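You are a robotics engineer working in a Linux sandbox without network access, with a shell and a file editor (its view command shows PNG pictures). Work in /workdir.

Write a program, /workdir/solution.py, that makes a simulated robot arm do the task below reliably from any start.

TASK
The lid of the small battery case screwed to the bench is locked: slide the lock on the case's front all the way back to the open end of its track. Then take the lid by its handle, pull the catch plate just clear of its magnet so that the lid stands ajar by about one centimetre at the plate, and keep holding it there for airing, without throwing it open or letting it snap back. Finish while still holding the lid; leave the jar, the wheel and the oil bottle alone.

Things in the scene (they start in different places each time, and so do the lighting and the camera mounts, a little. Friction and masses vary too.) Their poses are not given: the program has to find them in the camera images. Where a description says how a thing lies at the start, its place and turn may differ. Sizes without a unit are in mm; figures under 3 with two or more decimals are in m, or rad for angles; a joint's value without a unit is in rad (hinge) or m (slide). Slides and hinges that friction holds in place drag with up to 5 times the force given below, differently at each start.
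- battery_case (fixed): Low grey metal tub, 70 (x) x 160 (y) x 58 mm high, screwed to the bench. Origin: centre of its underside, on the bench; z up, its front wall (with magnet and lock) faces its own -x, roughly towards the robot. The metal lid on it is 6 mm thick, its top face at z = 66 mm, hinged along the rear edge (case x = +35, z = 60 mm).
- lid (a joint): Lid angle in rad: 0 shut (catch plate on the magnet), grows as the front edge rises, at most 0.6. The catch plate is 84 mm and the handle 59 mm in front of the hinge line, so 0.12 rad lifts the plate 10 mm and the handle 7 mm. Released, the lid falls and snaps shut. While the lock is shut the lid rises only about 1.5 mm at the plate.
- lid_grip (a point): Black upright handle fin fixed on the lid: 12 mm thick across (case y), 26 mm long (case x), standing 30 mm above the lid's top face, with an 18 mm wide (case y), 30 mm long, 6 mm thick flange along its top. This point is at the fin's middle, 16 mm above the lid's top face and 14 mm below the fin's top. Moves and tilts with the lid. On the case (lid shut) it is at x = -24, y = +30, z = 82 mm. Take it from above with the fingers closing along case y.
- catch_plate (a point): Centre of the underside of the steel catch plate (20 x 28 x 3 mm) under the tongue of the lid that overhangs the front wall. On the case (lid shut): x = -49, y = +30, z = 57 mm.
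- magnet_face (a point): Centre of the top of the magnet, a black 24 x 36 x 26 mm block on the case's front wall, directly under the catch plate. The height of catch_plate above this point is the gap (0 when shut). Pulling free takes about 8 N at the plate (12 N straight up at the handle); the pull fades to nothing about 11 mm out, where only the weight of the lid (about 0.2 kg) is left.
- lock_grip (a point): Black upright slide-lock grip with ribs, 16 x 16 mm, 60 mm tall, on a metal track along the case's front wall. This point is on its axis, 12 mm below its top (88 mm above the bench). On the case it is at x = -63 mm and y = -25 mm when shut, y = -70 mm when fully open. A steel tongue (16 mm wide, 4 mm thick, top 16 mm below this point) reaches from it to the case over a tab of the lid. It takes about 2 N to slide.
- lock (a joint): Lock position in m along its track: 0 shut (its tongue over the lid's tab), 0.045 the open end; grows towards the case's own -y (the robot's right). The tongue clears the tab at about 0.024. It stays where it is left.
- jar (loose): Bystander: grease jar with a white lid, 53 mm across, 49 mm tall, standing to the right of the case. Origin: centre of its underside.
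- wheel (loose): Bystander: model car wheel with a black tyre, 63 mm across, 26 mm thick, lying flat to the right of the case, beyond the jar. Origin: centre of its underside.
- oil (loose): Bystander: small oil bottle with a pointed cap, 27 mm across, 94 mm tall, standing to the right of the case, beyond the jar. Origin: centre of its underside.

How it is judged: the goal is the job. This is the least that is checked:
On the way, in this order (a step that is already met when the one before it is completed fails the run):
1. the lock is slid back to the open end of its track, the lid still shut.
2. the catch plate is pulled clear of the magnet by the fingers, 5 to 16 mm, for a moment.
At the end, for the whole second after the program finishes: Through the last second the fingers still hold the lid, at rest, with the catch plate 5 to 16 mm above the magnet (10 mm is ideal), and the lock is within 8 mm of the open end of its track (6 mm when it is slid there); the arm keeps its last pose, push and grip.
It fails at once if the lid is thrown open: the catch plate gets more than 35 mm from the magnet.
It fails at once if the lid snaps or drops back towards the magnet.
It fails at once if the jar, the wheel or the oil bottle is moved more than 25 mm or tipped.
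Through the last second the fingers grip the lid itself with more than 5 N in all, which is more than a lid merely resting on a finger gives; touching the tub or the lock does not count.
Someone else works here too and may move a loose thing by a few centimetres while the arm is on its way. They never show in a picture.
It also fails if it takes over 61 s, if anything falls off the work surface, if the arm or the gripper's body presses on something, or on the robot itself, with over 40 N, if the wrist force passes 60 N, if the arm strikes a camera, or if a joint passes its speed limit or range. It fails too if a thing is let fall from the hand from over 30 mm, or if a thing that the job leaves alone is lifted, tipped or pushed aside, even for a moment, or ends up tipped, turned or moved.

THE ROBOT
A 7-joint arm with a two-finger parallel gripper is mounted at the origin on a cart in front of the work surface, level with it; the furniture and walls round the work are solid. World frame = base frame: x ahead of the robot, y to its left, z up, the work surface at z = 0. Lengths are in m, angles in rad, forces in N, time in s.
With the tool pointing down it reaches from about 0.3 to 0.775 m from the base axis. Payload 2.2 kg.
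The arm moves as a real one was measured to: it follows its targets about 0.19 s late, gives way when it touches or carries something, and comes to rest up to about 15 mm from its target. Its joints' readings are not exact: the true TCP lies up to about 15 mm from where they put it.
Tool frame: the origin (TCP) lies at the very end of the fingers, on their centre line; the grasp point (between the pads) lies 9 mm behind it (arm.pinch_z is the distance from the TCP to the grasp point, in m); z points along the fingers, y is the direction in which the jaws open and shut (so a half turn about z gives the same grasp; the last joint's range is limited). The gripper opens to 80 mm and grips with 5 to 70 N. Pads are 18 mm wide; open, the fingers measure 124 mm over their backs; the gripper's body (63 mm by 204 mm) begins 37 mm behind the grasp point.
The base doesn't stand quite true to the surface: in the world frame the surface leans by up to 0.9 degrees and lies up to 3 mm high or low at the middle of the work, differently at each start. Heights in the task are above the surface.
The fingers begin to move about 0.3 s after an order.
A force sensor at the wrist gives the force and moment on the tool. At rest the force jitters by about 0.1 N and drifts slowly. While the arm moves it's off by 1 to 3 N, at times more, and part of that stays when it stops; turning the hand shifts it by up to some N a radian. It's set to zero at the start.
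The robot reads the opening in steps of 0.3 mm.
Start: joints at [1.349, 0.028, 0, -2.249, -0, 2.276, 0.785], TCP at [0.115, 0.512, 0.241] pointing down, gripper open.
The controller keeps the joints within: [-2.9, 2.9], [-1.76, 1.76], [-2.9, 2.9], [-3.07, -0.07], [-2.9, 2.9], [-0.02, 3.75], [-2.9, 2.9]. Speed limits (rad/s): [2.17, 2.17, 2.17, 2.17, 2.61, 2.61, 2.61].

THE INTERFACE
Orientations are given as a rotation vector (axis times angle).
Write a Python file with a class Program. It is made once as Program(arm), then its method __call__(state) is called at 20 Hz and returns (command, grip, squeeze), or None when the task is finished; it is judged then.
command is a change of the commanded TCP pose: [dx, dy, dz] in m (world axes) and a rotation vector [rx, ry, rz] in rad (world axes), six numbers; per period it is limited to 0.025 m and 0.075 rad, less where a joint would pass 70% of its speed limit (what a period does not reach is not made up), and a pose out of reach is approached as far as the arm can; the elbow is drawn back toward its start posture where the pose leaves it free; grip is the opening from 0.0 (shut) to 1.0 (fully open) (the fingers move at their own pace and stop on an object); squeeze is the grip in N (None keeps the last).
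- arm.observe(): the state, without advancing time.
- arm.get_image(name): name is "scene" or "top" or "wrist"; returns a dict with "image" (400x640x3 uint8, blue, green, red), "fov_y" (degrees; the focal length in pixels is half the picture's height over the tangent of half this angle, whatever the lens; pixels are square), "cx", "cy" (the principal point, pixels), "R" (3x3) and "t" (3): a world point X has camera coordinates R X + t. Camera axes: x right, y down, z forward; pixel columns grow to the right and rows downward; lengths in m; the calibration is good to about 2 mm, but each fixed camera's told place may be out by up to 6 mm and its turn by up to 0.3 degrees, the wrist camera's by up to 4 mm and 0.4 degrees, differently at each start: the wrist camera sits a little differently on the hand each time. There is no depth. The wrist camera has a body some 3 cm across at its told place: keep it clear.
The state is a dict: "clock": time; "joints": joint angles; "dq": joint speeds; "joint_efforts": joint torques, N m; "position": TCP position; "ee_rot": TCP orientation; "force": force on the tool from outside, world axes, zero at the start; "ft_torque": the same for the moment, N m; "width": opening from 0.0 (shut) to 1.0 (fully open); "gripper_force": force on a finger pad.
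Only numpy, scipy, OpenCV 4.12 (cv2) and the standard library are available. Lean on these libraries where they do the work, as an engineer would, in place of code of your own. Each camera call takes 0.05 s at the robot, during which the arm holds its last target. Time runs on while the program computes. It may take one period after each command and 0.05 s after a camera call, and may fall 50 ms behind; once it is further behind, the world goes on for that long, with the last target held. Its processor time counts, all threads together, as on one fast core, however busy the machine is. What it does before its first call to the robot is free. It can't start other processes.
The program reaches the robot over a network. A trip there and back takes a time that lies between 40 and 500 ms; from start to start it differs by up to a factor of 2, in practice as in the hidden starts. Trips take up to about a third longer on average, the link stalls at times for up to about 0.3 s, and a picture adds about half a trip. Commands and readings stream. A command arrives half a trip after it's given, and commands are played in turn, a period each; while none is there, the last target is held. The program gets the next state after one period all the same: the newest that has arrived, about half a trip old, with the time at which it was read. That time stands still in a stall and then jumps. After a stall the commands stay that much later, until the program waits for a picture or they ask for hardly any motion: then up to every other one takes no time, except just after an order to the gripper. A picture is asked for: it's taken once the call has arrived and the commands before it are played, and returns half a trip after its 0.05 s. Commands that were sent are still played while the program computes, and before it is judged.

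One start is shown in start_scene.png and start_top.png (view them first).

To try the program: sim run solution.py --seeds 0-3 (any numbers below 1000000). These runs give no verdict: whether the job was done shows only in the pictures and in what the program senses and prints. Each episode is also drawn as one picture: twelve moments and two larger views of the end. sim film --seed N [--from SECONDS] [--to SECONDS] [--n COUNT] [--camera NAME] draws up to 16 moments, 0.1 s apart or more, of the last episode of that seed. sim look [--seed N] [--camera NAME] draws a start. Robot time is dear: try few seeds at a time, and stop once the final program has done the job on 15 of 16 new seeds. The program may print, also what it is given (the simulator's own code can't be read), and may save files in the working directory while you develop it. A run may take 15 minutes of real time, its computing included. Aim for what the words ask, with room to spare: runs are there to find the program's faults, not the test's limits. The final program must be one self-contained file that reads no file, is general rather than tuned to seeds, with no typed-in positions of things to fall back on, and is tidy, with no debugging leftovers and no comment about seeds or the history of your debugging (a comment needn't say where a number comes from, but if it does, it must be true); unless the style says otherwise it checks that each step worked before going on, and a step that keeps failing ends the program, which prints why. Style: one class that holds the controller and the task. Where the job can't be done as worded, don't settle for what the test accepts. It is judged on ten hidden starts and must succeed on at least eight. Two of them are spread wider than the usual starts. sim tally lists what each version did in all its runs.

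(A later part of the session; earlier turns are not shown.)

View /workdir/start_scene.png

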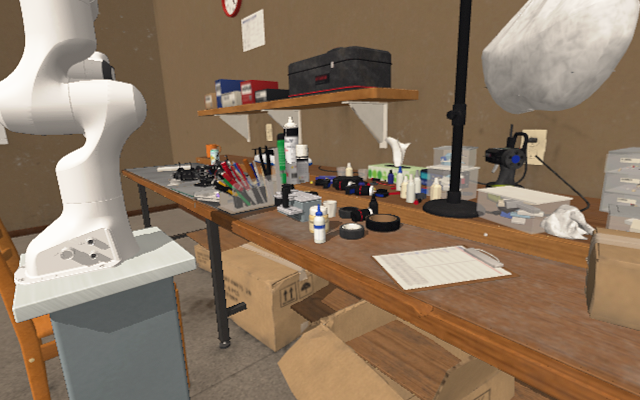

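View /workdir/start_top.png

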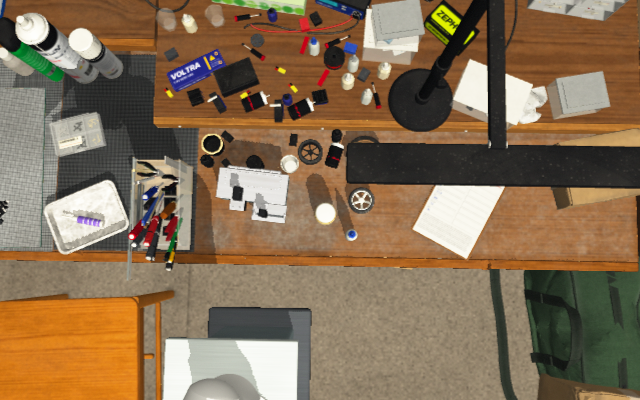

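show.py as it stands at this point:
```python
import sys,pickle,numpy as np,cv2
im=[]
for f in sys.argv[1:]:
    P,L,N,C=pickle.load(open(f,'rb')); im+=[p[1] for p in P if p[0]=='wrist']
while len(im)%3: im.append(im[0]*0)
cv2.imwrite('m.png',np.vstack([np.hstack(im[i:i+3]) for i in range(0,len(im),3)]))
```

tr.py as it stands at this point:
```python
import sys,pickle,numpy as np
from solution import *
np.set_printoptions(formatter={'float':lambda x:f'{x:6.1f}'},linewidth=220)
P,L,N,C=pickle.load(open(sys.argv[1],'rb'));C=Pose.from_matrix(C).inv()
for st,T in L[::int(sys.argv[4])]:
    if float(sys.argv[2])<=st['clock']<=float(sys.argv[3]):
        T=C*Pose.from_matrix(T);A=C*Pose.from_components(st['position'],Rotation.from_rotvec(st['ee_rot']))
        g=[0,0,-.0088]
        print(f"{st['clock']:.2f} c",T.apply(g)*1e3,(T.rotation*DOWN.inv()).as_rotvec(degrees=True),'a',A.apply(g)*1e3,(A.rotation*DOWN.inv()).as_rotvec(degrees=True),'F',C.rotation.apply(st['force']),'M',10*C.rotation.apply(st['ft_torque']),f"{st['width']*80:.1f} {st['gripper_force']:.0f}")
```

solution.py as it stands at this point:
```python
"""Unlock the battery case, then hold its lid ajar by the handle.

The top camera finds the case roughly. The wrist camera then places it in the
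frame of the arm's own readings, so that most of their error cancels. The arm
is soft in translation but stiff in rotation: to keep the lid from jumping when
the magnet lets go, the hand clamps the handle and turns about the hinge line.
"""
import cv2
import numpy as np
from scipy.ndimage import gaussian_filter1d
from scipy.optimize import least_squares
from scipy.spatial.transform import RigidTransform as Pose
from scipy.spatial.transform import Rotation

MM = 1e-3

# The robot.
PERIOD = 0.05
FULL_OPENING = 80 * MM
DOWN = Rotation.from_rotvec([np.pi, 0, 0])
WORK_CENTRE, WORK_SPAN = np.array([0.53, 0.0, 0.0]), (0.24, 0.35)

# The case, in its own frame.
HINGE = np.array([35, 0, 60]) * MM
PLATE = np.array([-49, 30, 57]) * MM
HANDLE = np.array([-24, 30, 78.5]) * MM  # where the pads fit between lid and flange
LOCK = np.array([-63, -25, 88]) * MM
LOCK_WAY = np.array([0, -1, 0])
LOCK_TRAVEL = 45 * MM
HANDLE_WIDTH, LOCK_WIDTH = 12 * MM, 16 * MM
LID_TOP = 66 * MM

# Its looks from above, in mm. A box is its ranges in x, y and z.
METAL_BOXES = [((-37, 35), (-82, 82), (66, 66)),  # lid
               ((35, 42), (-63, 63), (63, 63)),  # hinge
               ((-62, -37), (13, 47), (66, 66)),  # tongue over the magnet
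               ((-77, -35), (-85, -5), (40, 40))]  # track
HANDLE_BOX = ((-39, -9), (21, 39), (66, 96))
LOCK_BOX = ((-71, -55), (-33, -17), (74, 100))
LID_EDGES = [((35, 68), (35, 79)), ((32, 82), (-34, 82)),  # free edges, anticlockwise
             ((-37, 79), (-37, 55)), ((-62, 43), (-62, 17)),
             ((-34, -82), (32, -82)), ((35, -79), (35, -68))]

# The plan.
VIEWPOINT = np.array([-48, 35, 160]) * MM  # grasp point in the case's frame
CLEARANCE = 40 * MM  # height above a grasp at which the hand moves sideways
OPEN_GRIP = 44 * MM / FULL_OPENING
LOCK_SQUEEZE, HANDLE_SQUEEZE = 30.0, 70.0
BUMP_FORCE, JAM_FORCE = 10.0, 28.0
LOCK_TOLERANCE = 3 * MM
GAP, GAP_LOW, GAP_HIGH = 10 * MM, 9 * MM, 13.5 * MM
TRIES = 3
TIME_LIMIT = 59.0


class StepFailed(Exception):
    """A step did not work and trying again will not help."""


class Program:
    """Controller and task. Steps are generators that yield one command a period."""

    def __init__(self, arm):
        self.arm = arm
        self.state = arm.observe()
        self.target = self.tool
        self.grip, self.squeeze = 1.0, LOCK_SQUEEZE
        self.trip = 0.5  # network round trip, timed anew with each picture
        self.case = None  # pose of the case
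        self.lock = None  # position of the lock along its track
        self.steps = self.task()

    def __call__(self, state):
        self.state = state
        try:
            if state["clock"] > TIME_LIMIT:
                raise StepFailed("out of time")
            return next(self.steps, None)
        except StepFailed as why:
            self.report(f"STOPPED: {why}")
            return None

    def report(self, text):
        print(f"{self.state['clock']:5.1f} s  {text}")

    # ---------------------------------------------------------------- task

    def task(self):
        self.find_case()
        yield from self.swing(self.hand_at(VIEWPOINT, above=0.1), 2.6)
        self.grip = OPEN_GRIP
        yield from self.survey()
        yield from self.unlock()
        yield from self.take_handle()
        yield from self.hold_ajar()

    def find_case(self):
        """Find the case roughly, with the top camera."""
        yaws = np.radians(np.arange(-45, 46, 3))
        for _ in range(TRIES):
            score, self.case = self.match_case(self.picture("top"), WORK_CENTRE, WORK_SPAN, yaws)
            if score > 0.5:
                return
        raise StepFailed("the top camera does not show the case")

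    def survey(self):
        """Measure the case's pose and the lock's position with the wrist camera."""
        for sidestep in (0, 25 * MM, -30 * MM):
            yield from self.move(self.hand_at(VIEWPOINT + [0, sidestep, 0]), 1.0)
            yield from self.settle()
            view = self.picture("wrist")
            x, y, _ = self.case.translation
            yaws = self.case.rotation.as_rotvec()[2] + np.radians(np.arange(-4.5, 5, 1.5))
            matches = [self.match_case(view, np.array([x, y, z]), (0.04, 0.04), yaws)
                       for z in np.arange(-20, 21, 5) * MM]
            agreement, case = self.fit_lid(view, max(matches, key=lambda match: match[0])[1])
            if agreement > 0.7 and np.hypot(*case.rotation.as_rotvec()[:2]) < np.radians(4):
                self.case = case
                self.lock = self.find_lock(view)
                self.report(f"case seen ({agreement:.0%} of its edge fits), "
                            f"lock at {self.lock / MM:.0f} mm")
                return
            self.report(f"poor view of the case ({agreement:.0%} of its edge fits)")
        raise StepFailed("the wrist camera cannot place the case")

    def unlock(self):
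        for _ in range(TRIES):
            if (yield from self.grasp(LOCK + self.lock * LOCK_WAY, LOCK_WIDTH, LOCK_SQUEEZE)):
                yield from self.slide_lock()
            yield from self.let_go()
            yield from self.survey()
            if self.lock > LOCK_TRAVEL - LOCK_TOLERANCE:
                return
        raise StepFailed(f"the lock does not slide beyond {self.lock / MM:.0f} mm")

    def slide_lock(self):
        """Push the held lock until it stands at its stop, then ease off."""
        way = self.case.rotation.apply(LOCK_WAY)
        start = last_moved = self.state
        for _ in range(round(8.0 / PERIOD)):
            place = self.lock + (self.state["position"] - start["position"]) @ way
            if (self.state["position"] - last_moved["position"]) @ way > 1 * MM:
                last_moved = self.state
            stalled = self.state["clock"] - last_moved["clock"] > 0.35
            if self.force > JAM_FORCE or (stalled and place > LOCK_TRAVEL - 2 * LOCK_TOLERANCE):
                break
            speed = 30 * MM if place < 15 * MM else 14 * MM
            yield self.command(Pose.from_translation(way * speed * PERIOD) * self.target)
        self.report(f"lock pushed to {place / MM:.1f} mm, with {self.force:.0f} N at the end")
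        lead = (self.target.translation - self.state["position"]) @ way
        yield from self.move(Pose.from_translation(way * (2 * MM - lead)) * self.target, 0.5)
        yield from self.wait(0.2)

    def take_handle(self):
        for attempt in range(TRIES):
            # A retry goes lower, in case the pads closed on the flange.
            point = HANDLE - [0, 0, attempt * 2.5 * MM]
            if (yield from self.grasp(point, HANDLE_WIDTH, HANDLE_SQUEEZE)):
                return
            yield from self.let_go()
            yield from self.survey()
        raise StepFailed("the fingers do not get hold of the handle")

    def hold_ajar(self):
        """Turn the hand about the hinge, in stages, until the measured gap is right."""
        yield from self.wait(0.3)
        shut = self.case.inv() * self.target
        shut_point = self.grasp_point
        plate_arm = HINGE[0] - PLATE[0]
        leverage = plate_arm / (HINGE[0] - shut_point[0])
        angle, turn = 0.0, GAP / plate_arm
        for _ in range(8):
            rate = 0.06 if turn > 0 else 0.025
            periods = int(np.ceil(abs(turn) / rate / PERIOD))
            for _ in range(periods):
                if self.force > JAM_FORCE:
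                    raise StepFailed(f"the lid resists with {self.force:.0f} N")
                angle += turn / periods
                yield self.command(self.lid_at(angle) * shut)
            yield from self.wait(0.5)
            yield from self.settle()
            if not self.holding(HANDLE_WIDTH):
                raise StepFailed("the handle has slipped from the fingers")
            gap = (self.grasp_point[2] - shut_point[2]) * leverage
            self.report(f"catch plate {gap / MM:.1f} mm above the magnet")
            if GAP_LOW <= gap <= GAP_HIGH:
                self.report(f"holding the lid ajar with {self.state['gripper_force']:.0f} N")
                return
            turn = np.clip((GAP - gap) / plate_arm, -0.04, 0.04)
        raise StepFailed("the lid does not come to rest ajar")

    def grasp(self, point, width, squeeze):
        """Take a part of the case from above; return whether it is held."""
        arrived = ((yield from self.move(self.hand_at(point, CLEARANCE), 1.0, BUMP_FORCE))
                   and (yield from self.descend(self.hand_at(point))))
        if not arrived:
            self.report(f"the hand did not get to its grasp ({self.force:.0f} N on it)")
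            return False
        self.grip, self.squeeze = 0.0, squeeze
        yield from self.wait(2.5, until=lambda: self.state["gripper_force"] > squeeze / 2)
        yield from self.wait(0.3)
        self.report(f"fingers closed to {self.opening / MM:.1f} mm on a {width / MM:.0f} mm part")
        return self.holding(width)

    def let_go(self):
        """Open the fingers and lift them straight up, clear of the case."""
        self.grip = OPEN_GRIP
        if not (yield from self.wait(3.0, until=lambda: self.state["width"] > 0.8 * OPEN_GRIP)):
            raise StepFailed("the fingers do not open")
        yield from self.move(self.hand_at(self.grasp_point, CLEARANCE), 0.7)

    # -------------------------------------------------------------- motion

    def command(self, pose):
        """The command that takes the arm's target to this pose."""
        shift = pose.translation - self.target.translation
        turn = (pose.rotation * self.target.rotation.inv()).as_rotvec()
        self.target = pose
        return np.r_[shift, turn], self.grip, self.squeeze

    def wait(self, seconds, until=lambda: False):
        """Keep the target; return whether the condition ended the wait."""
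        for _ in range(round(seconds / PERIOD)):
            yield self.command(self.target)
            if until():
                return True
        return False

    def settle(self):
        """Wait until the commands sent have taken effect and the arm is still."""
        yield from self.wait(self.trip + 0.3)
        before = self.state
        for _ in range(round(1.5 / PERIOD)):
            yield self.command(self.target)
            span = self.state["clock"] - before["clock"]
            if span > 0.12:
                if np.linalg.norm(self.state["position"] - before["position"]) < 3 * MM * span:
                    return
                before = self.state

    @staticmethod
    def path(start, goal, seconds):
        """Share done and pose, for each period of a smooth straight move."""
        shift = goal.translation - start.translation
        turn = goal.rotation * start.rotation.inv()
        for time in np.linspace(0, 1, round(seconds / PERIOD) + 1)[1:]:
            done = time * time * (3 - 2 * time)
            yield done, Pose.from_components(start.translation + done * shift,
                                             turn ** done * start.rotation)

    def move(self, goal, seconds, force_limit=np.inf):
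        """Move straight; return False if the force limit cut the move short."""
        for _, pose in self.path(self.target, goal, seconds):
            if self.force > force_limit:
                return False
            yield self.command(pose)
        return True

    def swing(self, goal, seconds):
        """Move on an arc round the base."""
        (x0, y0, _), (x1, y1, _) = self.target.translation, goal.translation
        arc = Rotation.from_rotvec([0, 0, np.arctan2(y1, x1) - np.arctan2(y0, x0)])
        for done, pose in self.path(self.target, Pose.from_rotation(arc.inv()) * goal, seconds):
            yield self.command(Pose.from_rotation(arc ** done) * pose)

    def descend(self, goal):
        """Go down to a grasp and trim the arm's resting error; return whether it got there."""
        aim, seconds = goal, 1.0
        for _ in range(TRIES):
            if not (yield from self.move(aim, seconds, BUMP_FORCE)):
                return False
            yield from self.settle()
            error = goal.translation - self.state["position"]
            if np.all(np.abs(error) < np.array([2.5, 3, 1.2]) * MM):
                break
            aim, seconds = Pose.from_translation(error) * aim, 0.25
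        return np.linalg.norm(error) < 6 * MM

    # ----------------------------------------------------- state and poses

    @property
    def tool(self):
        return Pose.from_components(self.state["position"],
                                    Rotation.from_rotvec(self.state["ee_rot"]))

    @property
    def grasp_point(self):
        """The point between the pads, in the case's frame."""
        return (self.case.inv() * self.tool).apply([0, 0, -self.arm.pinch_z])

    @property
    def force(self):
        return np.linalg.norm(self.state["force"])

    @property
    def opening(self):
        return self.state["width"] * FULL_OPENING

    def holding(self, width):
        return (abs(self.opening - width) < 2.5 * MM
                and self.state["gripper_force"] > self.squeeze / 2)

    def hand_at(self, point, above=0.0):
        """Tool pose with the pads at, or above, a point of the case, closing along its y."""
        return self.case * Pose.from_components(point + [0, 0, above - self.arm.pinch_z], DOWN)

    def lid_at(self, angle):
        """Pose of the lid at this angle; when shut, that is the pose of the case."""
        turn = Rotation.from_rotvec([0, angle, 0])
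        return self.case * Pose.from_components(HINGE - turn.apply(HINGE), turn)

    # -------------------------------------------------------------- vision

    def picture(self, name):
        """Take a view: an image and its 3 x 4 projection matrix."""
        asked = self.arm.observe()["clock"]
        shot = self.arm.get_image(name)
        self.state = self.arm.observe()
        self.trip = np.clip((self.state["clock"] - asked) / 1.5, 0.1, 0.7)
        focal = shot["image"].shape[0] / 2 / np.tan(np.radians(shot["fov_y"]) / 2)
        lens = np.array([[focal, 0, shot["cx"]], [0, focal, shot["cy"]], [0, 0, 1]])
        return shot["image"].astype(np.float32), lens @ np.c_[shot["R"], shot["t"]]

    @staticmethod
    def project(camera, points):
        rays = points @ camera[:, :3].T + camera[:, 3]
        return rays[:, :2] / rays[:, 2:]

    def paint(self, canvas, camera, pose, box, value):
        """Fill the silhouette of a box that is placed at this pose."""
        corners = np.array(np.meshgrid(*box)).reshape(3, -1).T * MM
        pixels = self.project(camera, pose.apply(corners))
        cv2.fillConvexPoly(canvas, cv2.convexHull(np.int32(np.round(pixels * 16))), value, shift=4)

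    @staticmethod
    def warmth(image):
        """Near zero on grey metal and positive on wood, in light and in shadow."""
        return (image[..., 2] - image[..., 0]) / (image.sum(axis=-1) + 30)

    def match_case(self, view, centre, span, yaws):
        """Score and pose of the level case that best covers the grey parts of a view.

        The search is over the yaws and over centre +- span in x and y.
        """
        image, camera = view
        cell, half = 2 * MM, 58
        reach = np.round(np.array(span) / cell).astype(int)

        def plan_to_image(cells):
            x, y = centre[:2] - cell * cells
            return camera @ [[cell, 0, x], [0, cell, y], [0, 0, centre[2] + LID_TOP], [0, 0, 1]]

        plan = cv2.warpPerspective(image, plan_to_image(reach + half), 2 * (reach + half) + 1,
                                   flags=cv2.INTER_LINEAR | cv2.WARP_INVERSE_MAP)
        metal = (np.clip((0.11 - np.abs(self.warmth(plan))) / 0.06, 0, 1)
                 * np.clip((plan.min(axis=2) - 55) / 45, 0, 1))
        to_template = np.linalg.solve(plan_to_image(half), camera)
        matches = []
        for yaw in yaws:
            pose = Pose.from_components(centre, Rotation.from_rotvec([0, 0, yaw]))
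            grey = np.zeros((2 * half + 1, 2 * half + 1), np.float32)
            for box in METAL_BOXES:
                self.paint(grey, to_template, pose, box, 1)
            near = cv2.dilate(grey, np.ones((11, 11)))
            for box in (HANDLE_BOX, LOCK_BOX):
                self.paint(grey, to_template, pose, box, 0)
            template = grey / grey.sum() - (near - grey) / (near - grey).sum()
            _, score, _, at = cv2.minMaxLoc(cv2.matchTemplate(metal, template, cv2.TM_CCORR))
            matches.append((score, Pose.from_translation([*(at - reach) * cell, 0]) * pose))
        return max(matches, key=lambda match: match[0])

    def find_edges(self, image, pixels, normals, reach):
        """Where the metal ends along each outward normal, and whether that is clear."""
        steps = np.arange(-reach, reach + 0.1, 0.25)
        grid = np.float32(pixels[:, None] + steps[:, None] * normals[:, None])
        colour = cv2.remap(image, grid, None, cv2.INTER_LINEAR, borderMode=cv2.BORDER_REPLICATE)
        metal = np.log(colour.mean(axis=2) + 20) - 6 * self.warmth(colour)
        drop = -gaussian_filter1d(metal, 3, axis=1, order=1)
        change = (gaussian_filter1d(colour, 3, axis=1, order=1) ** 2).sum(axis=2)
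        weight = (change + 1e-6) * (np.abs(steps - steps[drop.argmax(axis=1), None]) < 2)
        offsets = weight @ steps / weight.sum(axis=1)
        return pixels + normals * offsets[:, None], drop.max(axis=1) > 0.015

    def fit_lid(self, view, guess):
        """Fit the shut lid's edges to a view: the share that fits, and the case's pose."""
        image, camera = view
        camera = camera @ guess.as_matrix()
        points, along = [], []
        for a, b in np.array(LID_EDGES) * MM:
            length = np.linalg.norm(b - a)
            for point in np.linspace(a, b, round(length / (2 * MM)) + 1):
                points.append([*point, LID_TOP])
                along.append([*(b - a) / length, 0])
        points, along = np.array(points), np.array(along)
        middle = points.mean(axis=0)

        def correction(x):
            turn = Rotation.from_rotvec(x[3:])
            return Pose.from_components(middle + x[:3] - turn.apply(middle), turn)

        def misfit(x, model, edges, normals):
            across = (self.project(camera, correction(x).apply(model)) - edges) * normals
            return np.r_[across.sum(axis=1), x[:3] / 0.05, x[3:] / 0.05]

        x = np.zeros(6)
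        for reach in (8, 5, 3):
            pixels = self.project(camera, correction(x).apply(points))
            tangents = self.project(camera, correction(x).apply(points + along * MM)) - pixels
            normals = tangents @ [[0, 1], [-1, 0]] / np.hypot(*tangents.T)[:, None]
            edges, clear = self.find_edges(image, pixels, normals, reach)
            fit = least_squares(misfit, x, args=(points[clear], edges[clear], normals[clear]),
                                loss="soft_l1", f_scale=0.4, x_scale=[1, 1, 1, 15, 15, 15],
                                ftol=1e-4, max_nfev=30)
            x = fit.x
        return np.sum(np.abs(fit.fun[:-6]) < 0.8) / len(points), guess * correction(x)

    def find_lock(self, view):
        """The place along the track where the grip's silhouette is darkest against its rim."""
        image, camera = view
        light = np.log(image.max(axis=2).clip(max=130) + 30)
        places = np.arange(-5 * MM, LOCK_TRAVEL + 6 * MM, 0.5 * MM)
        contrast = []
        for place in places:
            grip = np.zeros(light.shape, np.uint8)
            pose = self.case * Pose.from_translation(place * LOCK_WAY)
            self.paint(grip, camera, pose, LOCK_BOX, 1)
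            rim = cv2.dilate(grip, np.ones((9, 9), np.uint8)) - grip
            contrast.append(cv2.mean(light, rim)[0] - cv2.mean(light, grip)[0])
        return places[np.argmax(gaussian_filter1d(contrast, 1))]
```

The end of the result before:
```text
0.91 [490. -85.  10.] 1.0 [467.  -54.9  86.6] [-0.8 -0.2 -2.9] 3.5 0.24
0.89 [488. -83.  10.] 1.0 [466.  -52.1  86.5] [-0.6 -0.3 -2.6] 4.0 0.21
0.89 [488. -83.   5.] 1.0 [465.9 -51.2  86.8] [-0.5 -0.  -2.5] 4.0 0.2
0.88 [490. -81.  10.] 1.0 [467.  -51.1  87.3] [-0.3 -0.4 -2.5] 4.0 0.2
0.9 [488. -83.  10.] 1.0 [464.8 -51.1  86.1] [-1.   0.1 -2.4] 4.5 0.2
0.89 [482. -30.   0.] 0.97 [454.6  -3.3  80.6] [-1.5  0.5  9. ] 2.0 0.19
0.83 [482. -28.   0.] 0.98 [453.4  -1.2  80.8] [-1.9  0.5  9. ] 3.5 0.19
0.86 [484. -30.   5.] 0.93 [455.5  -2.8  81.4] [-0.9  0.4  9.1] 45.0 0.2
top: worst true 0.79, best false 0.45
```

```bash
cd /workdir; sed -i 's/if score > 0.5:/if score > 0.55:/' solution.py; cat solution.py devtail.py > dev.py; for s in 8 45 24; do sim run dev.py --seeds $s; done
cat > gt.py <<'E'
# gap from pictures alone: camera motion against the bench, plus lid motion against the camera
import sys,pickle
from solution import *
np.set_printoptions(precision=1,suppress=True,linewidth=200)
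pr=Program.project
def back(c,u,z):
    H=np.c_[c[:,0],c[:,1],c[:,2]*z+c[:,3]];X=np.linalg.solve(H,np.c_[u,np.ones(len(u))].T).T;return np.c_[X[:,:2]/X[:,2:],np.full(len(u),z)]
for f in sys.argv[1:]:
    P,L,N,C=pickle.load(open(f,'rb'));A,B=P[-3],P[-1];c=A[2]@C
    g=[cv2.cvtColor(x[1],cv2.COLOR_BGR2GRAY).astype('f4') for x in (A,B)]
    h=[np.clip(cv2.GaussianBlur(x,(0,0),1)/cv2.GaussianBlur(x,(0,0),5)-1,-.04,.04) for x in g]
    p=Program.__new__(Program);p.case=Pose.identity()
    def samp(I,u): return cv2.remap(I,u.astype('f4').reshape(-1,50,2),None,cv2.INTER_LINEAR).ravel()
    def grid(xs,ys,z): return np.array(np.meshgrid(np.linspace(*xs,50),np.linspace(*ys,200),z)).reshape(3,-1).T*MM
    res=[]
    for X,angs,sg in ((grid((58,100),(-90,70),0),np.arange(0,.3,.002),-1),(np.r_[grid((-42,30),(-88,-76),66),grid((-42,30),(76,88),66)],np.arange(-.1,.1,.002),1)):
        a=samp(h[0],pr(c,X))
        res.append(max((np.corrcoef(a,samp(h[1],pr(c,p.lid_at(sg*t).apply(X)+[0,dy*MM,0])))[0,1],t) for t in angs for dy in np.arange(-2,2.1,.5)))
    print(f,'bench ncc %.2f turn %.3f | lid ncc %.2f slip %.3f | gap %.1f mm'%(*res[0],*res[1],84*(res[0][1]+res[1][1])))
E
```

```text
seed 8: ran (31.31 s, 0.43 s of it while the program computed)
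  peaks (forces smoothed over 0.04 s; joint_speed as a share of its limit): {'wrist_N': 14.61, 'joint_speed': 0.23}
  printed:
      5.2 s  case seen (100% of its edge fits), lock at 3 mm
          case [487.6  -9.1   3.3] [-2.  -0.1  5.9] [460.4  21.1  80.7] trip 0.31
     10.2 s  fingers closed to 15.8 mm on a 16 mm part
     13.7 s  lock pushed to 46.7 mm, with 14 N at the end
     17.9 s  case seen (98% of its edge fits), lock at 45 mm
          case [487.3  -9.1   3.4] [-2.   0.1  5.9] [460.4  21.   80.8] trip 0.23
     22.9 s  fingers closed to 11.6 mm on a 12 mm part
          gp [-23.9  30.1  79. ] [-3.   1.5  3.3]
     26.5 s  catch plate 7.0 mm above the magnet
     28.3 s  catch plate 10.4 mm above the magnet
     28.3 s  holding the lid ajar with 70 N
          rotgap [ 0.5 10.9 -0.2] drift [ 0. -0.  0.]
    d/run_40160.pk
seed 8 drawn, picture: /workdir/pics/film_3_8.png
1 run
seed 45: ran (31.74 s, 0.42 s of it while the program computed)
  peaks (forces smoothed over 0.04 s; joint_speed as a share of its limit): {'wrist_N': 12.09, 'joint_speed': 0.27}
  printed:
      5.0 s  case seen (100% of its edge fits), lock at 10 mm
          case [ 479.3 -118.8    4. ] [-1.8  0.2  6.4] [452.3 -89.2  81.6] trip 0.26
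     10.2 s  fingers closed to 15.8 mm on a 16 mm part
     13.0 s  lock pushed to 45.1 mm, with 7 N at the end
     17.4 s  case seen (100% of its edge fits), lock at 45 mm
          case [ 479.4 -118.7    4. ] [-1.7  0.2  6.5] [452.3 -89.3  81.7] trip 0.25
     22.8 s  fingers closed to 11.6 mm on a 12 mm part
          gp [-23.7  31.5  79. ] [-4.3  1.4  6.1]
     26.7 s  catch plate 7.5 mm above the magnet
     28.4 s  catch plate 10.3 mm above the magnet
     28.4 s  holding the lid ajar with 70 N
          rotgap [-0.5 10.2 -0.2] drift [ 0. -0.  0.]
    d/run_90622.pk
seed 45 drawn, picture: /workdir/pics/film_4_45.png
1 run
seed 24: ran (31.35 s, 0.47 s of it while the program computed)
  peaks (forces smoothed over 0.04 s; joint_speed as a share of its limit): {'wrist_N': 15.45, 'joint_speed': 0.26}
  printed:
      4.8 s  case seen (98% of its edge fits), lock at -0 mm
          case [ 516.1 -139.5    4.4] [-0.2 -0.7  0.8] [ 490.7 -109.6   82.5] trip 0.18
      9.8 s  fingers closed to 15.8 mm on a 16 mm part
     13.6 s  lock pushed to 46.1 mm, with 14 N at the end
     17.6 s  case seen (100% of its edge fits), lock at 45 mm
          case [ 515.4 -140.4    4. ] [-0.9 -0.8  1. ] [ 489.8 -109.6   81.7] trip 0.18
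     22.7 s  fingers closed to 11.6 mm on a 12 mm part
          gp [-22.9  28.6  80.3] [-2.5  0.9  4.2]
     26.5 s  catch plate 7.2 mm above the magnet
     28.2 s  catch plate 10.0 mm above the magnet
     28.2 s  holding the lid ajar with 70 N
          rotgap [-0.3 10.7 -0.2] drift [ 0. -0.  0.]
    d/run_32097.pk
seed 24 drawn, picture: /workdir/pics/film_5_24.png
1 run
```

```bash
cd /workdir; python3 gt.py d/run_40160.pk d/run_90622.pk d/run_32097.pk; python3 show.py d/run_40160.pk d/run_90622.pk; python3 tr.py d/run_40160.pk 18 28.5 4; sim tally
```

View /workdir/m.png

```text
d/run_40160.pk bench ncc 0.43 turn 0.126 | lid ncc 0.42 slip -0.004 | gap 10.2 mm
d/run_90622.pk bench ncc 0.41 turn 0.116 | lid ncc 0.81 slip 0.004 | gap 10.1 mm
d/run_32097.pk bench ncc 0.67 turn 0.100 | lid ncc 0.36 slip 0.006 | gap 8.9 mm
18.23 c [ -45.6   34.6  155.5] [  -0.0   -0.1   -0.0] a [ -43.0   33.5  155.0] [   0.3   -0.8    0.7] F [  -0.4    1.4   -0.2] M [   0.4    0.3   -0.2] 44.0 0
18.43 c [ -39.6   33.3  145.3] [  -0.0   -0.1   -0.0] a [ -43.0   33.4  155.0] [   0.3   -0.8    0.7] F [  -0.1    1.3   -0.4] M [   0.6    0.1   -0.3] 44.0 0
18.62 c [ -32.5   31.8  133.0] [  -0.0   -0.0   -0.0] a [ -43.4   32.7  154.2] [   0.3   -0.7    0.6] F [   0.2    1.4    0.4] M [   0.6   -0.0   -0.2] 44.0 0
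18.82 c [ -26.5   30.5  122.8] [  -0.0   -0.0   -0.0] a [ -43.9   31.8  147.4] [   0.4    0.1    0.4] F [  -0.3    1.5    0.4] M [   0.5    0.4   -0.2] 44.0 0
19.02 c [ -24.0   30.0  118.5] [   0.0   -0.0   -0.0] a [ -38.3   30.3  136.7] [   0.5    0.3    0.4] F [  -0.4    0.8    0.3] M [   0.4   -0.1   -0.2] 44.0 0
19.22 c [ -24.0   30.0  114.3] [   0.0   -0.0   -0.0] a [ -32.7   29.1  126.1] [   0.6    0.5    0.4] F [  -0.3    1.6   -0.1] M [   0.4   -0.2   -0.2] 44.0 0
19.43 c [ -24.0   30.0  104.4] [   0.0   -0.0   -0.0] a [ -29.2   28.7  119.9] [   0.6    0.7    0.4] F [  -0.2    1.2    0.5] M [   0.5   -0.2   -0.1] 44.0 0
19.62 c [ -24.0   30.0   92.6] [  -0.0   -0.0   -0.0] a [ -28.5   28.7  115.9] [   0.6    0.6    0.4] F [  -0.4    2.0    0.6] M [   0.4   -0.2   -0.2] 44.0 0
19.82 c [ -24.0   30.0   82.7] [  -0.0   -0.0   -0.0] a [ -28.3   28.7  107.5] [   0.6    0.5    0.4] F [  -0.3    1.3    0.3] M [   0.5   -0.2   -0.1] 44.0 0
20.02 c [ -24.0   30.0   78.5] [  -0.0   -0.0   -0.0] a [ -29.0   28.7   95.4] [   0.6    0.5    0.4] F [   0.1    1.4   -0.1] M [   0.5   -0.1   -0.2] 44.0 0
20.23 c [ -24.0   30.0   78.5] [  -0.0   -0.0   -0.0] a [ -29.5   28.7   84.5] [   0.6    0.6    0.4] F [  -0.1    1.2   -0.2] M [   0.4   -0.1   -0.1] 44.0 0
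20.43 c [ -24.0   30.0   78.5] [  -0.0   -0.0   -0.0] a [ -29.0   28.7   80.6] [   0.6    0.7    0.4] F [  -0.4    1.1   -0.1] M [   0.5   -0.1   -0.2] 44.0 0
20.62 c [ -24.0   30.0   78.5] [  -0.0   -0.0   -0.0] a [ -28.2   28.7   80.6] [   0.5    0.7    0.4] F [  -0.2    1.1   -0.2] M [   0.6   -0.2   -0.1] 44.0 0
20.83 c [ -22.5   30.4   77.7] [  -0.0   -0.0   -0.0] a [ -28.0   28.6   80.7] [   0.5    0.7    0.5] F [  -0.2    1.3    0.1] M [   0.6   -0.1   -0.1] 44.0 0
21.02 c [ -19.9   31.3   76.3] [  -0.0   -0.0   -0.0] a [ -28.0   28.6   80.7] [   0.5    0.7    0.5] F [  -0.5    1.3    0.2] M [   0.5   -0.2   -0.1] 44.0 0
21.23 c [ -19.9   31.3   76.3] [  -0.0   -0.0   -0.0] a [ -26.4   29.1   80.7] [   0.4    0.6    0.5] F [  -0.3    1.1   -0.1] M [   0.5   -0.2   -0.1] 44.0 0
21.43 c [ -19.9   31.3   76.3] [  -0.0   -0.0   -0.0] a [ -24.5   29.8   79.5] [   0.4    0.6    0.6] F [  -0.4    1.4    0.0] M [   0.5   -0.3   -0.2] 44.0 0
21.62 c [ -19.9   31.3   76.3] [  -0.0   -0.0   -0.0] a [ -24.2   29.7   78.9] [   0.4    0.7    0.6] F [  -0.0    1.3   -0.1] M [   0.5   -0.2   -0.2] 44.0 0
21.83 c [ -19.9   31.3   76.3] [  -0.0   -0.0   -0.0] a [ -24.1   29.5   78.9] [   0.3    0.7    0.6] F [  -0.3    1.2   -0.2] M [   0.5   -0.3   -0.2] 44.0 0
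22.03 c [ -19.9   31.3   76.3] [  -0.0   -0.0   -0.0] a [ -24.1   29.5   78.9] [   0.3    0.7    0.6] F [  -0.3    1.2    0.1] M [   0.6   -0.2   -0.1] 44.0 0
22.23 c [ -19.9   31.3   76.3] [  -0.0   -0.0   -0.0] a [ -24.0   29.5   79.0] [   0.3    0.7    0.6] F [  -0.4    1.4    0.1] M [   0.7   -0.1   -0.1] 40.0 0
22.42 c [ -19.9   31.3   76.3] [  -0.0   -0.0   -0.0] a [ -24.0   29.5   79.0] [   0.3    0.7    0.6] F [  -0.5    1.4    0.2] M [   0.8   -0.1   -0.1] 22.6 0
22.63 c [ -19.9   31.3   76.3] [  -0.0   -0.0   -0.0] a [ -23.9   30.1   79.0] [   0.2    0.7    0.6] F [  -2.7    1.8    3.1] M [   9.6    5.3   -1.2] 11.6 70
22.83 c [ -19.9   31.3   76.3] [  -0.0   -0.0   -0.0] a [ -23.9   30.1   79.0] [   0.2    0.7    0.6] F [  -2.9    1.7    3.0] M [   9.7    5.5   -1.1] 11.6 70
23.27 c [ -19.9   31.3   76.3] [  -0.0   -0.0   -0.0] a [ -23.9   30.1   79.0] [   0.2    0.7    0.6] F [  -2.8    1.6    3.4] M [  10.0    5.6   -1.2] 11.6 70
23.47 c [ -19.8   31.3   76.6] [   0.0    0.3   -0.0] a [ -23.9   30.1   79.0] [   0.2    0.7    0.6] F [  -3.0    1.7    3.5] M [  10.5    5.8   -1.3] 11.6 70
23.67 c [ -19.6   31.3   77.2] [  -0.0    1.0    0.0] a [ -23.9   30.1   79.0] [   0.2    0.7    0.6] F [  -3.3    1.8    4.2] M [  11.7    6.4   -1.4] 11.6 70
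23.87 c [ -19.4   31.3   77.9] [  -0.0    1.7   -0.0] a [ -23.9   30.1   79.0] [   0.2    0.7    0.6] F [  -3.5    1.6    4.4] M [  12.1    6.6   -1.5] 11.6 70
24.07 c [ -19.1   31.3   78.5] [  -0.0    2.4   -0.0] a [ -23.9   30.1   79.0] [   0.2    0.7    0.6] F [  -3.0    1.5    3.0] M [  11.7    5.5   -1.3] 11.6 70
24.27 c [ -18.9   31.3   79.2] [   0.0    3.1   -0.0] a [ -23.9   30.1   79.1] [   0.2    1.0    0.6] F [  -2.4    0.9    0.0] M [  12.0    0.5   -0.0] 11.6 70
24.47 c [ -18.7   31.3   79.8] [  -0.0    3.8   -0.0] a [ -23.9   30.0   79.2] [   0.2    1.5    0.6] F [  -2.5    1.7   -0.2] M [   9.2   -1.1   -1.7] 11.6 70
24.67 c [ -18.4   31.3   80.5] [  -0.0    4.4   -0.0] a [ -23.7   29.8   79.6] [   0.1    2.1    0.6] F [  -2.6    1.6   -0.5] M [   7.1   -1.7   -2.4] 11.6 70
24.87 c [ -18.2   31.3   81.1] [   0.0    5.1   -0.0] a [ -23.4   29.7   80.4] [   0.1    2.8    0.6] F [  -3.1    1.8    0.3] M [   7.7    0.0   -2.3] 11.6 70
25.07 c [ -17.9   31.3   81.7] [  -0.0    5.8   -0.0] a [ -23.2   29.5   81.3] [   0.0    3.5    0.6] F [  -2.8    2.2    0.2] M [   8.3   -0.1   -2.6] 11.6 70
25.27 c [ -17.7   31.3   82.4] [  -0.0    6.5   -0.0] a [ -22.9   29.3   82.1] [  -0.0    4.2    0.6] F [  -2.3    2.3    0.4] M [   8.1   -0.7   -2.5] 11.6 70
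25.47 c [ -17.5   31.3   82.7] [  -0.0    6.8   -0.0] a [ -22.6   29.1   82.9] [  -0.0    4.9    0.6] F [  -1.9    1.3   -0.2] M [   6.2   -1.8   -2.0] 11.6 70
25.67 c [ -17.5   31.3   82.7] [  -0.0    6.8   -0.0] a [ -22.3   29.0   83.6] [  -0.1    5.6    0.5] F [  -2.8    1.4    1.0] M [   7.2    0.6   -1.8] 11.6 70
25.87 c [ -17.5   31.3   82.7] [  -0.0    6.8   -0.0] a [ -22.2   28.9   83.9] [  -0.1    5.8    0.5] F [  -2.9    1.3    0.9] M [   7.2    0.4   -1.9] 11.6 70
26.06 c [ -17.5   31.3   82.7] [  -0.0    6.8   -0.0] a [ -22.2   28.9   83.9] [  -0.1    5.8    0.5] F [  -2.9    1.3    1.0] M [   7.1    0.5   -1.7] 11.6 70
26.27 c [ -17.5   31.3   82.7] [  -0.0    6.8   -0.0] a [ -22.2   28.9   83.9] [  -0.1    5.8    0.5] F [  -2.7    1.2    0.9] M [   7.2    0.4   -1.8] 11.6 70
26.46 c [ -17.5   31.3   82.7] [  -0.0    6.8   -0.0] a [ -22.2   28.9   83.9] [  -0.1    5.8    0.5] F [  -2.8    1.3    1.1] M [   7.0    0.4   -1.8] 11.6 70
26.67 c [ -17.3   31.3   83.3] [  -0.0    7.5   -0.0] a [ -22.2   28.9   83.9] [  -0.1    5.8    0.5] F [  -2.9    1.4    1.1] M [   7.1    0.4   -1.7] 11.6 70
26.87 c [ -17.0   31.3   83.8] [   0.0    8.1    0.0] a [ -22.2   28.9   84.0] [  -0.1    6.0    0.5] F [  -2.4    1.4    0.7] M [   7.0   -0.5   -1.7] 11.6 70
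27.07 c [ -16.8   31.3   84.4] [   0.0    8.7   -0.0] a [ -21.9   28.7   84.7] [  -0.1    6.6    0.5] F [  -2.9    1.2    1.1] M [   7.6    1.0   -1.5] 11.6 70
27.27 c [ -16.7   31.3   84.6] [   0.0    8.9   -0.0] a [ -21.6   28.6   85.5] [  -0.1    7.3    0.5] F [  -2.1    1.1    1.0] M [   6.4   -0.0   -1.1] 11.6 70
27.47 c [ -16.7   31.3   84.6] [   0.0    8.9   -0.0] a [ -21.3   28.5   86.1] [  -0.2    7.9    0.5] F [  -1.9    0.9    0.9] M [   6.1    0.0   -1.0] 11.6 70
27.67 c [ -16.7   31.3   84.6] [   0.0    8.9   -0.0] a [ -21.2   28.4   86.2] [  -0.2    8.0    0.5] F [  -2.6    1.0    1.4] M [   6.6    0.9   -0.8] 11.6 70
27.87 c [ -16.7   31.3   84.6] [   0.0    8.9   -0.0] a [ -21.2   28.4   86.2] [  -0.2    8.0    0.5] F [  -1.9    0.7    1.2] M [   5.8   -0.2   -0.7] 11.6 70
28.07 c [ -16.7   31.3   84.6] [   0.0    8.9   -0.0] a [ -21.2   28.4   86.3] [  -0.2    8.0    0.5] F [  -2.2    0.8    1.3] M [   6.0    0.2   -0.7] 11.6 70
28.27 c [ -16.7   31.3   84.6] [   0.0    8.9   -0.0] a [ -21.2   28.4   86.3] [  -0.2    8.0    0.4] F [  -2.5    0.9    1.4] M [   6.3    0.9   -0.9] 11.6 70
version 1, probe.py: 1 runs, on seeds 0; peak wrist force 0 N, highest fall 0 mm, largest shift of a thing to be left alone 0 mm
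version 2, dev.py: 1 runs, on seeds 1; peak wrist force 17 N, highest fall 0 mm, largest shift of a thing to be left alone 0 mm
version 3, dev.py: 3 runs, on seeds 8,24,45; peak wrist force 15 N, highest fall 0 mm, largest shift of a thing to be left alone 0 mm
The program as it stands hasn't run.
```

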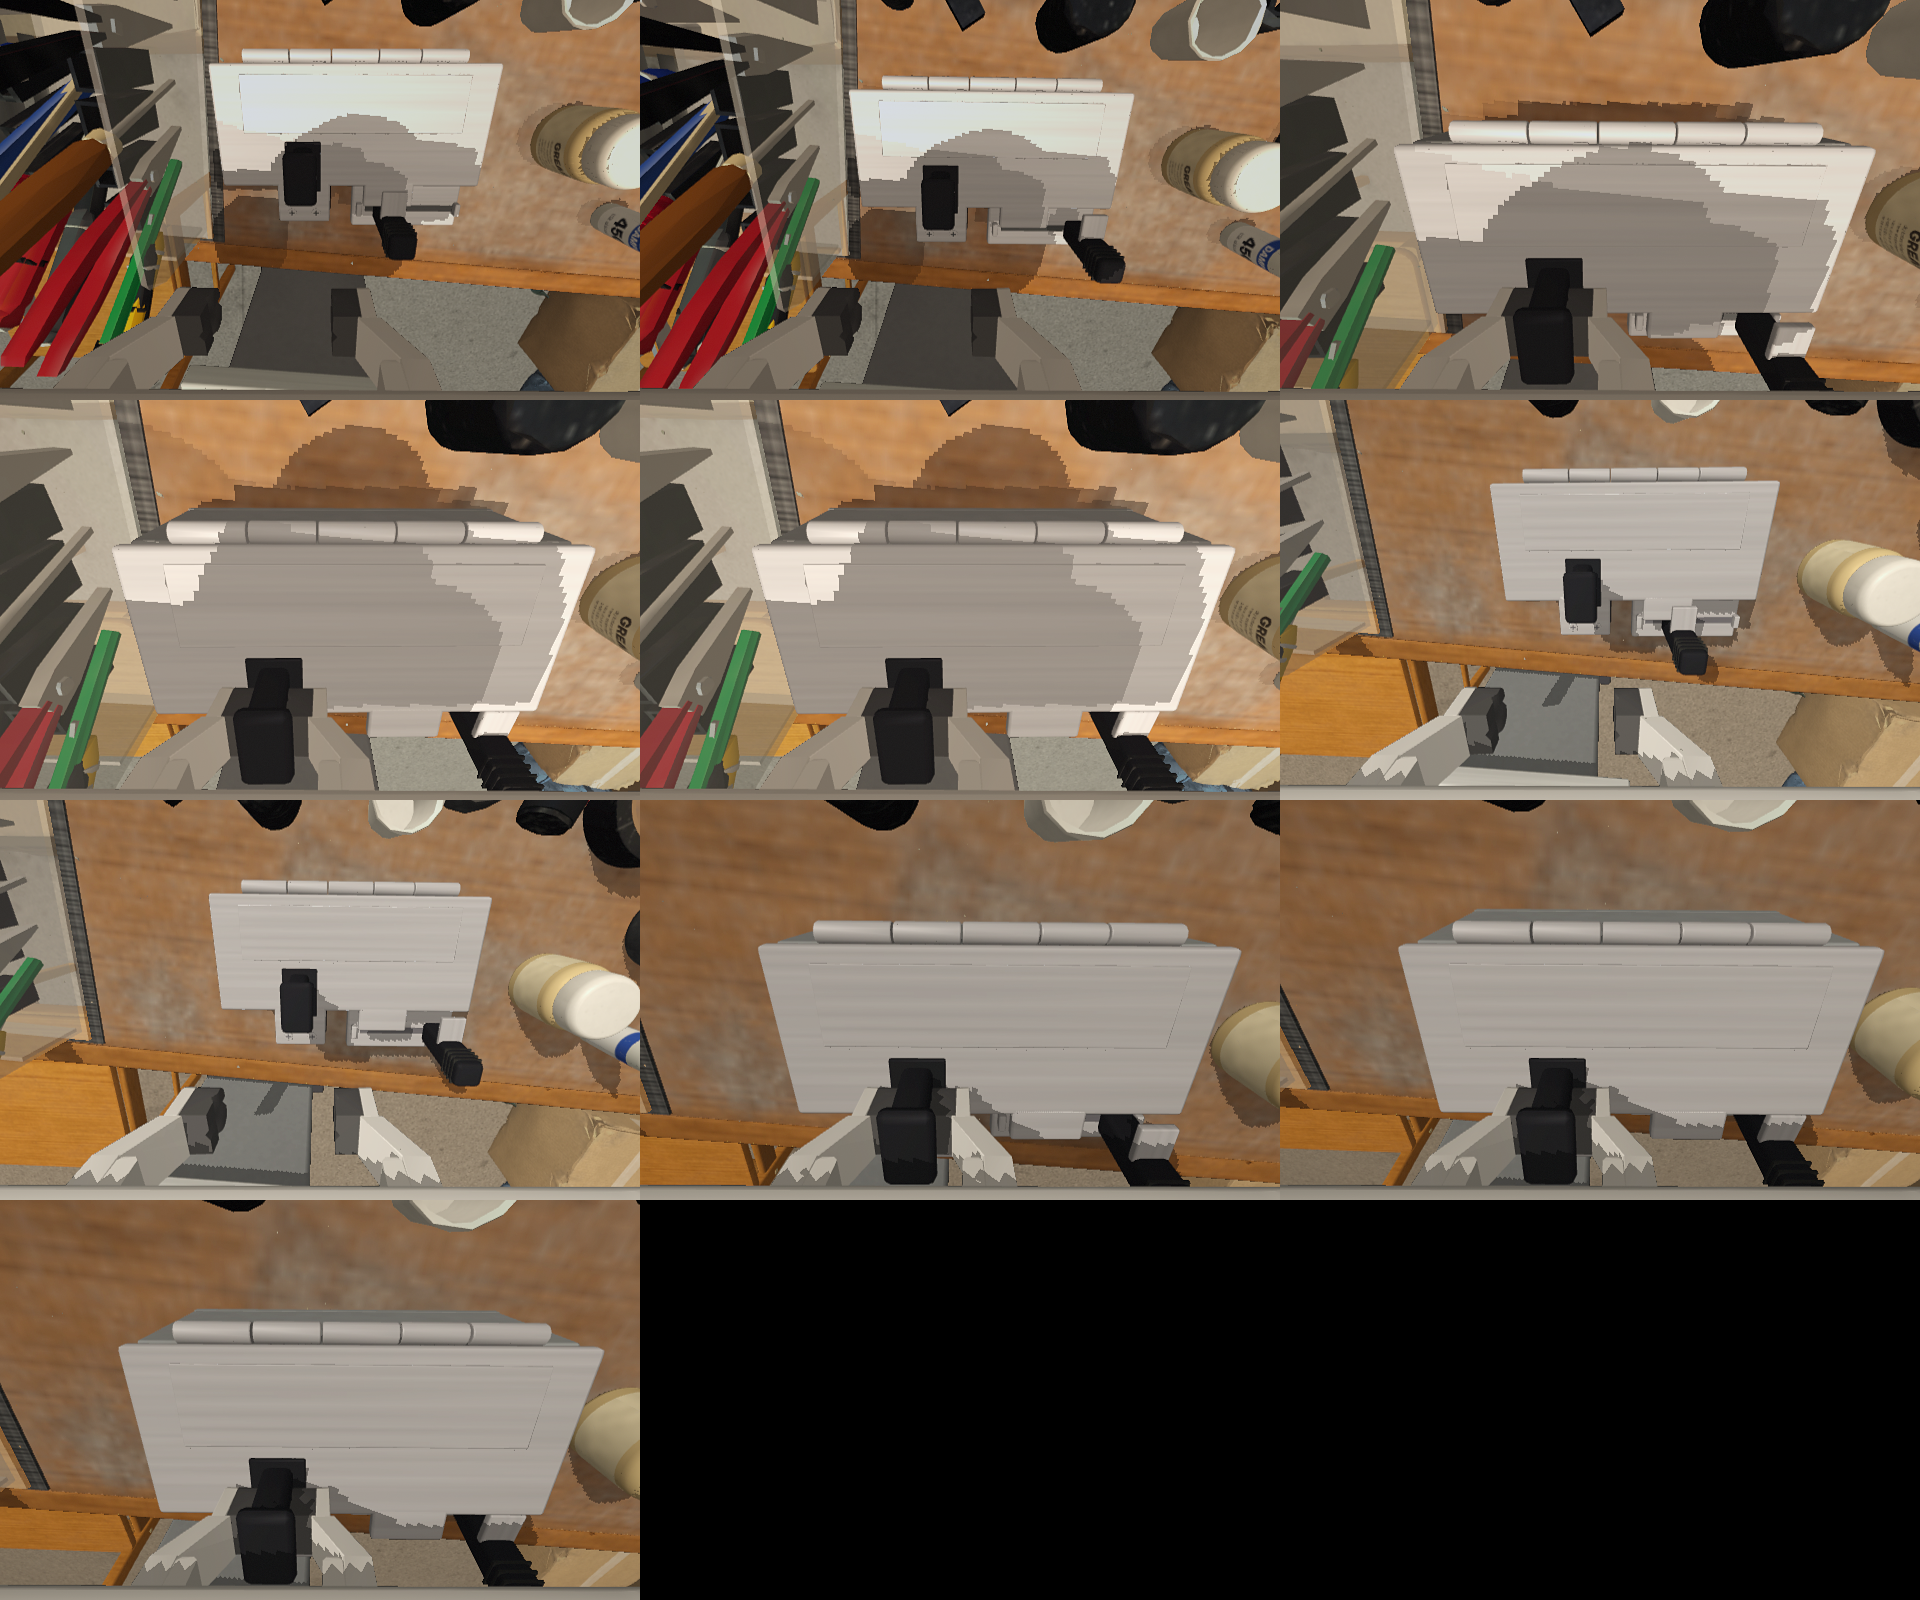

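```bash
cd /workdir; python3 - <<'E'
s=open('solution.py').read()
s=s.replace("""             ((-37, 79), (-37, 55)), ((-62, 43), (-62, 17)),
""","""             ((-37, 79), (-37, 55)), ((-41, 47), (-59, 47)),
             ((-62, 43), (-62, 17)), ((-59, 13), (-41, 13)),
""").replace("agreement > 0.7 ","agreement > 0.65 ")
open('solution.py','w').write(s)
E
cat > a5.py <<'E'
import pickle
from solution import *
np.set_printoptions(precision=1,suppress=True,linewidth=200)
p=Program.__new__(Program)
for f in (40160,90622,32097):
    P,L,N,C=pickle.load(open(f'd/run_{f}.pk','rb'));C=Pose.from_matrix(C)
    for k in (1,2):
        g=Pose.from_matrix(P[k][4]);o=[]
        for mode in ('plain','greyleft','dark','bright','warm','cold'):
            I=P[k][1].astype('f4')
            if mode=='greyleft': p.paint(I,P[k][2],C,((-70,70),(81.5,180),(66,66)),(200,210,215))
            I=np.clip(I*np.float32({'dark':.6,'bright':1.4,'warm':[.88,1,1.08],'cold':[1.12,1,.88]}.get(mode,1)),0,255)
            view=(I,P[k][2]);x,y,_=g.translation
            m=max([p.match_case(view,np.array([x,y,z]),(.04,.04),g.rotation.as_rotvec()[2]+np.radians(np.arange(-4.5,5,1.5))) for z in np.arange(-20,21,5)*MM],key=lambda m:m[0])
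            q,p.case=p.fit_lid(view,m[1])
            o.append(f"{mode} {q:.2f} e{np.linalg.norm(p.case.apply(HANDLE)-C.apply(HANDLE))*1e3:.1f} L{p.find_lock(view)*1e3:.1f}")
        print(f,k,' | '.join(o))
E
python3 a5.py
cat solution.py devtail.py > stress.py; cat >> stress.py <<'E'
HANDLE_SQUEEZE=25.
_Q=Program
class Program(_Q):
    n=0;m=0
    def slide_lock(s):
        s.n+=1
        if s.n==1: yield from s.move(Pose.from_translation(s.case.rotation.apply(LOCK_WAY)*.025)*s.target,1.); yield from s.wait(.5); yield from s.move(s.tool,.3)
        else: yield from super().slide_lock()
    def grasp(s,p,w,q):
        if w==HANDLE_WIDTH:
            s.m+=1
            if s.m==1: p=p+[0,0,.008]
            else: p=HANDLE
        return (yield from super().grasp(p,w,q))
E
sim run stress.py --seeds 11
```

```text
40160 1 plain 1.00 e0.4 L3.0 | greyleft 0.83 e0.7 L3.0 | dark 1.00 e0.4 L3.0 | bright 1.00 e0.4 L3.0 | warm 1.00 e0.3 L3.0 | cold 1.00 e0.4 L3.0
40160 2 plain 0.98 e0.4 L45.0 | greyleft 0.80 e0.7 L45.0 | dark 0.98 e0.4 L45.0 | bright 0.98 e0.6 L45.0 | warm 0.49 e10.4 L31.5 | cold 0.98 e0.4 L45.0
90622 1 plain 1.00 e0.3 L10.0 | greyleft 0.73 e0.3 L10.0 | dark 1.00 e0.3 L10.0 | bright 1.00 e0.3 L10.0 | warm 0.99 e0.3 L10.0 | cold 1.00 e0.3 L10.0
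90622 2 plain 0.99 e0.2 L44.5 | greyleft 0.73 e0.2 L44.5 | dark 0.99 e0.2 L44.5 | bright 1.00 e0.2 L45.0 | warm 0.98 e0.2 L45.0 | cold 1.00 e0.2 L44.5
32097 1 plain 0.98 e1.0 L0.5 | greyleft 0.68 e1.0 L-0.0 | dark 0.98 e1.0 L0.5 | bright 0.98 e1.2 L-0.0 | warm 0.98 e1.0 L0.5 | cold 0.54 e20.3 L-2.5
32097 2 plain 1.00 e0.1 L45.0 | greyleft 0.81 e0.5 L45.0 | dark 1.00 e0.1 L45.0 | bright 1.00 e0.4 L45.0 | warm 1.00 e0.1 L45.0 | cold 1.00 e0.1 L45.0
seed 11: ran (53.88 s, 0.77 s of it while the program computed)
  peaks (forces smoothed over 0.04 s; joint_speed as a share of its limit): {'wrist_N': 9.83, 'joint_speed': 0.24}
  printed:
      5.3 s  case seen (100% of its edge fits), lock at 8 mm
          case [487.5 -50.8  -1.1] [-1.7 -0.7 -7.9] [467.1 -15.4  76.1] trip 0.35
     10.5 s  fingers closed to 15.8 mm on a 16 mm part
     15.9 s  case seen (100% of its edge fits), lock at 28 mm
          case [487.4 -50.5  -1.3] [-1.8 -0.6 -7.9] [467.1 -15.1  76. ] trip 0.27
     20.9 s  fingers closed to 15.8 mm on a 16 mm part
     23.3 s  lock pushed to 44.2 mm, with 8 N at the end
     27.6 s  case seen (100% of its edge fits), lock at 45 mm
          case [487.4 -50.6  -1.3] [-1.8 -0.6 -7.9] [467.1 -15.1  75.9] trip 0.22
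     32.8 s  fingers closed to 17.6 mm on a 12 mm part
     36.3 s  case seen (100% of its edge fits), lock at 45 mm
          case [487.3 -50.8  -1.3] [-1.7 -0.6 -7.9] [467.  -15.4  76. ] trip 0.23
     41.3 s  fingers closed to 11.8 mm on a 12 mm part
          gp [-23.6  33.   79.1] [-2.9  2.7  3.1]
     45.2 s  catch plate 0.2 mm above the magnet
     47.1 s  catch plate 3.8 mm above the magnet
     49.0 s  catch plate 7.9 mm above the magnet
     50.6 s  catch plate 10.3 mm above the magnet
     50.6 s  holding the lid ajar with 28 N
          rotgap [ 0.9 17.2 -1. ] drift [ 0. -0.  0.]
    d/run_44657.pk
seed 11 drawn, picture: /workdir/pics/film_6_11.png
1 run
```

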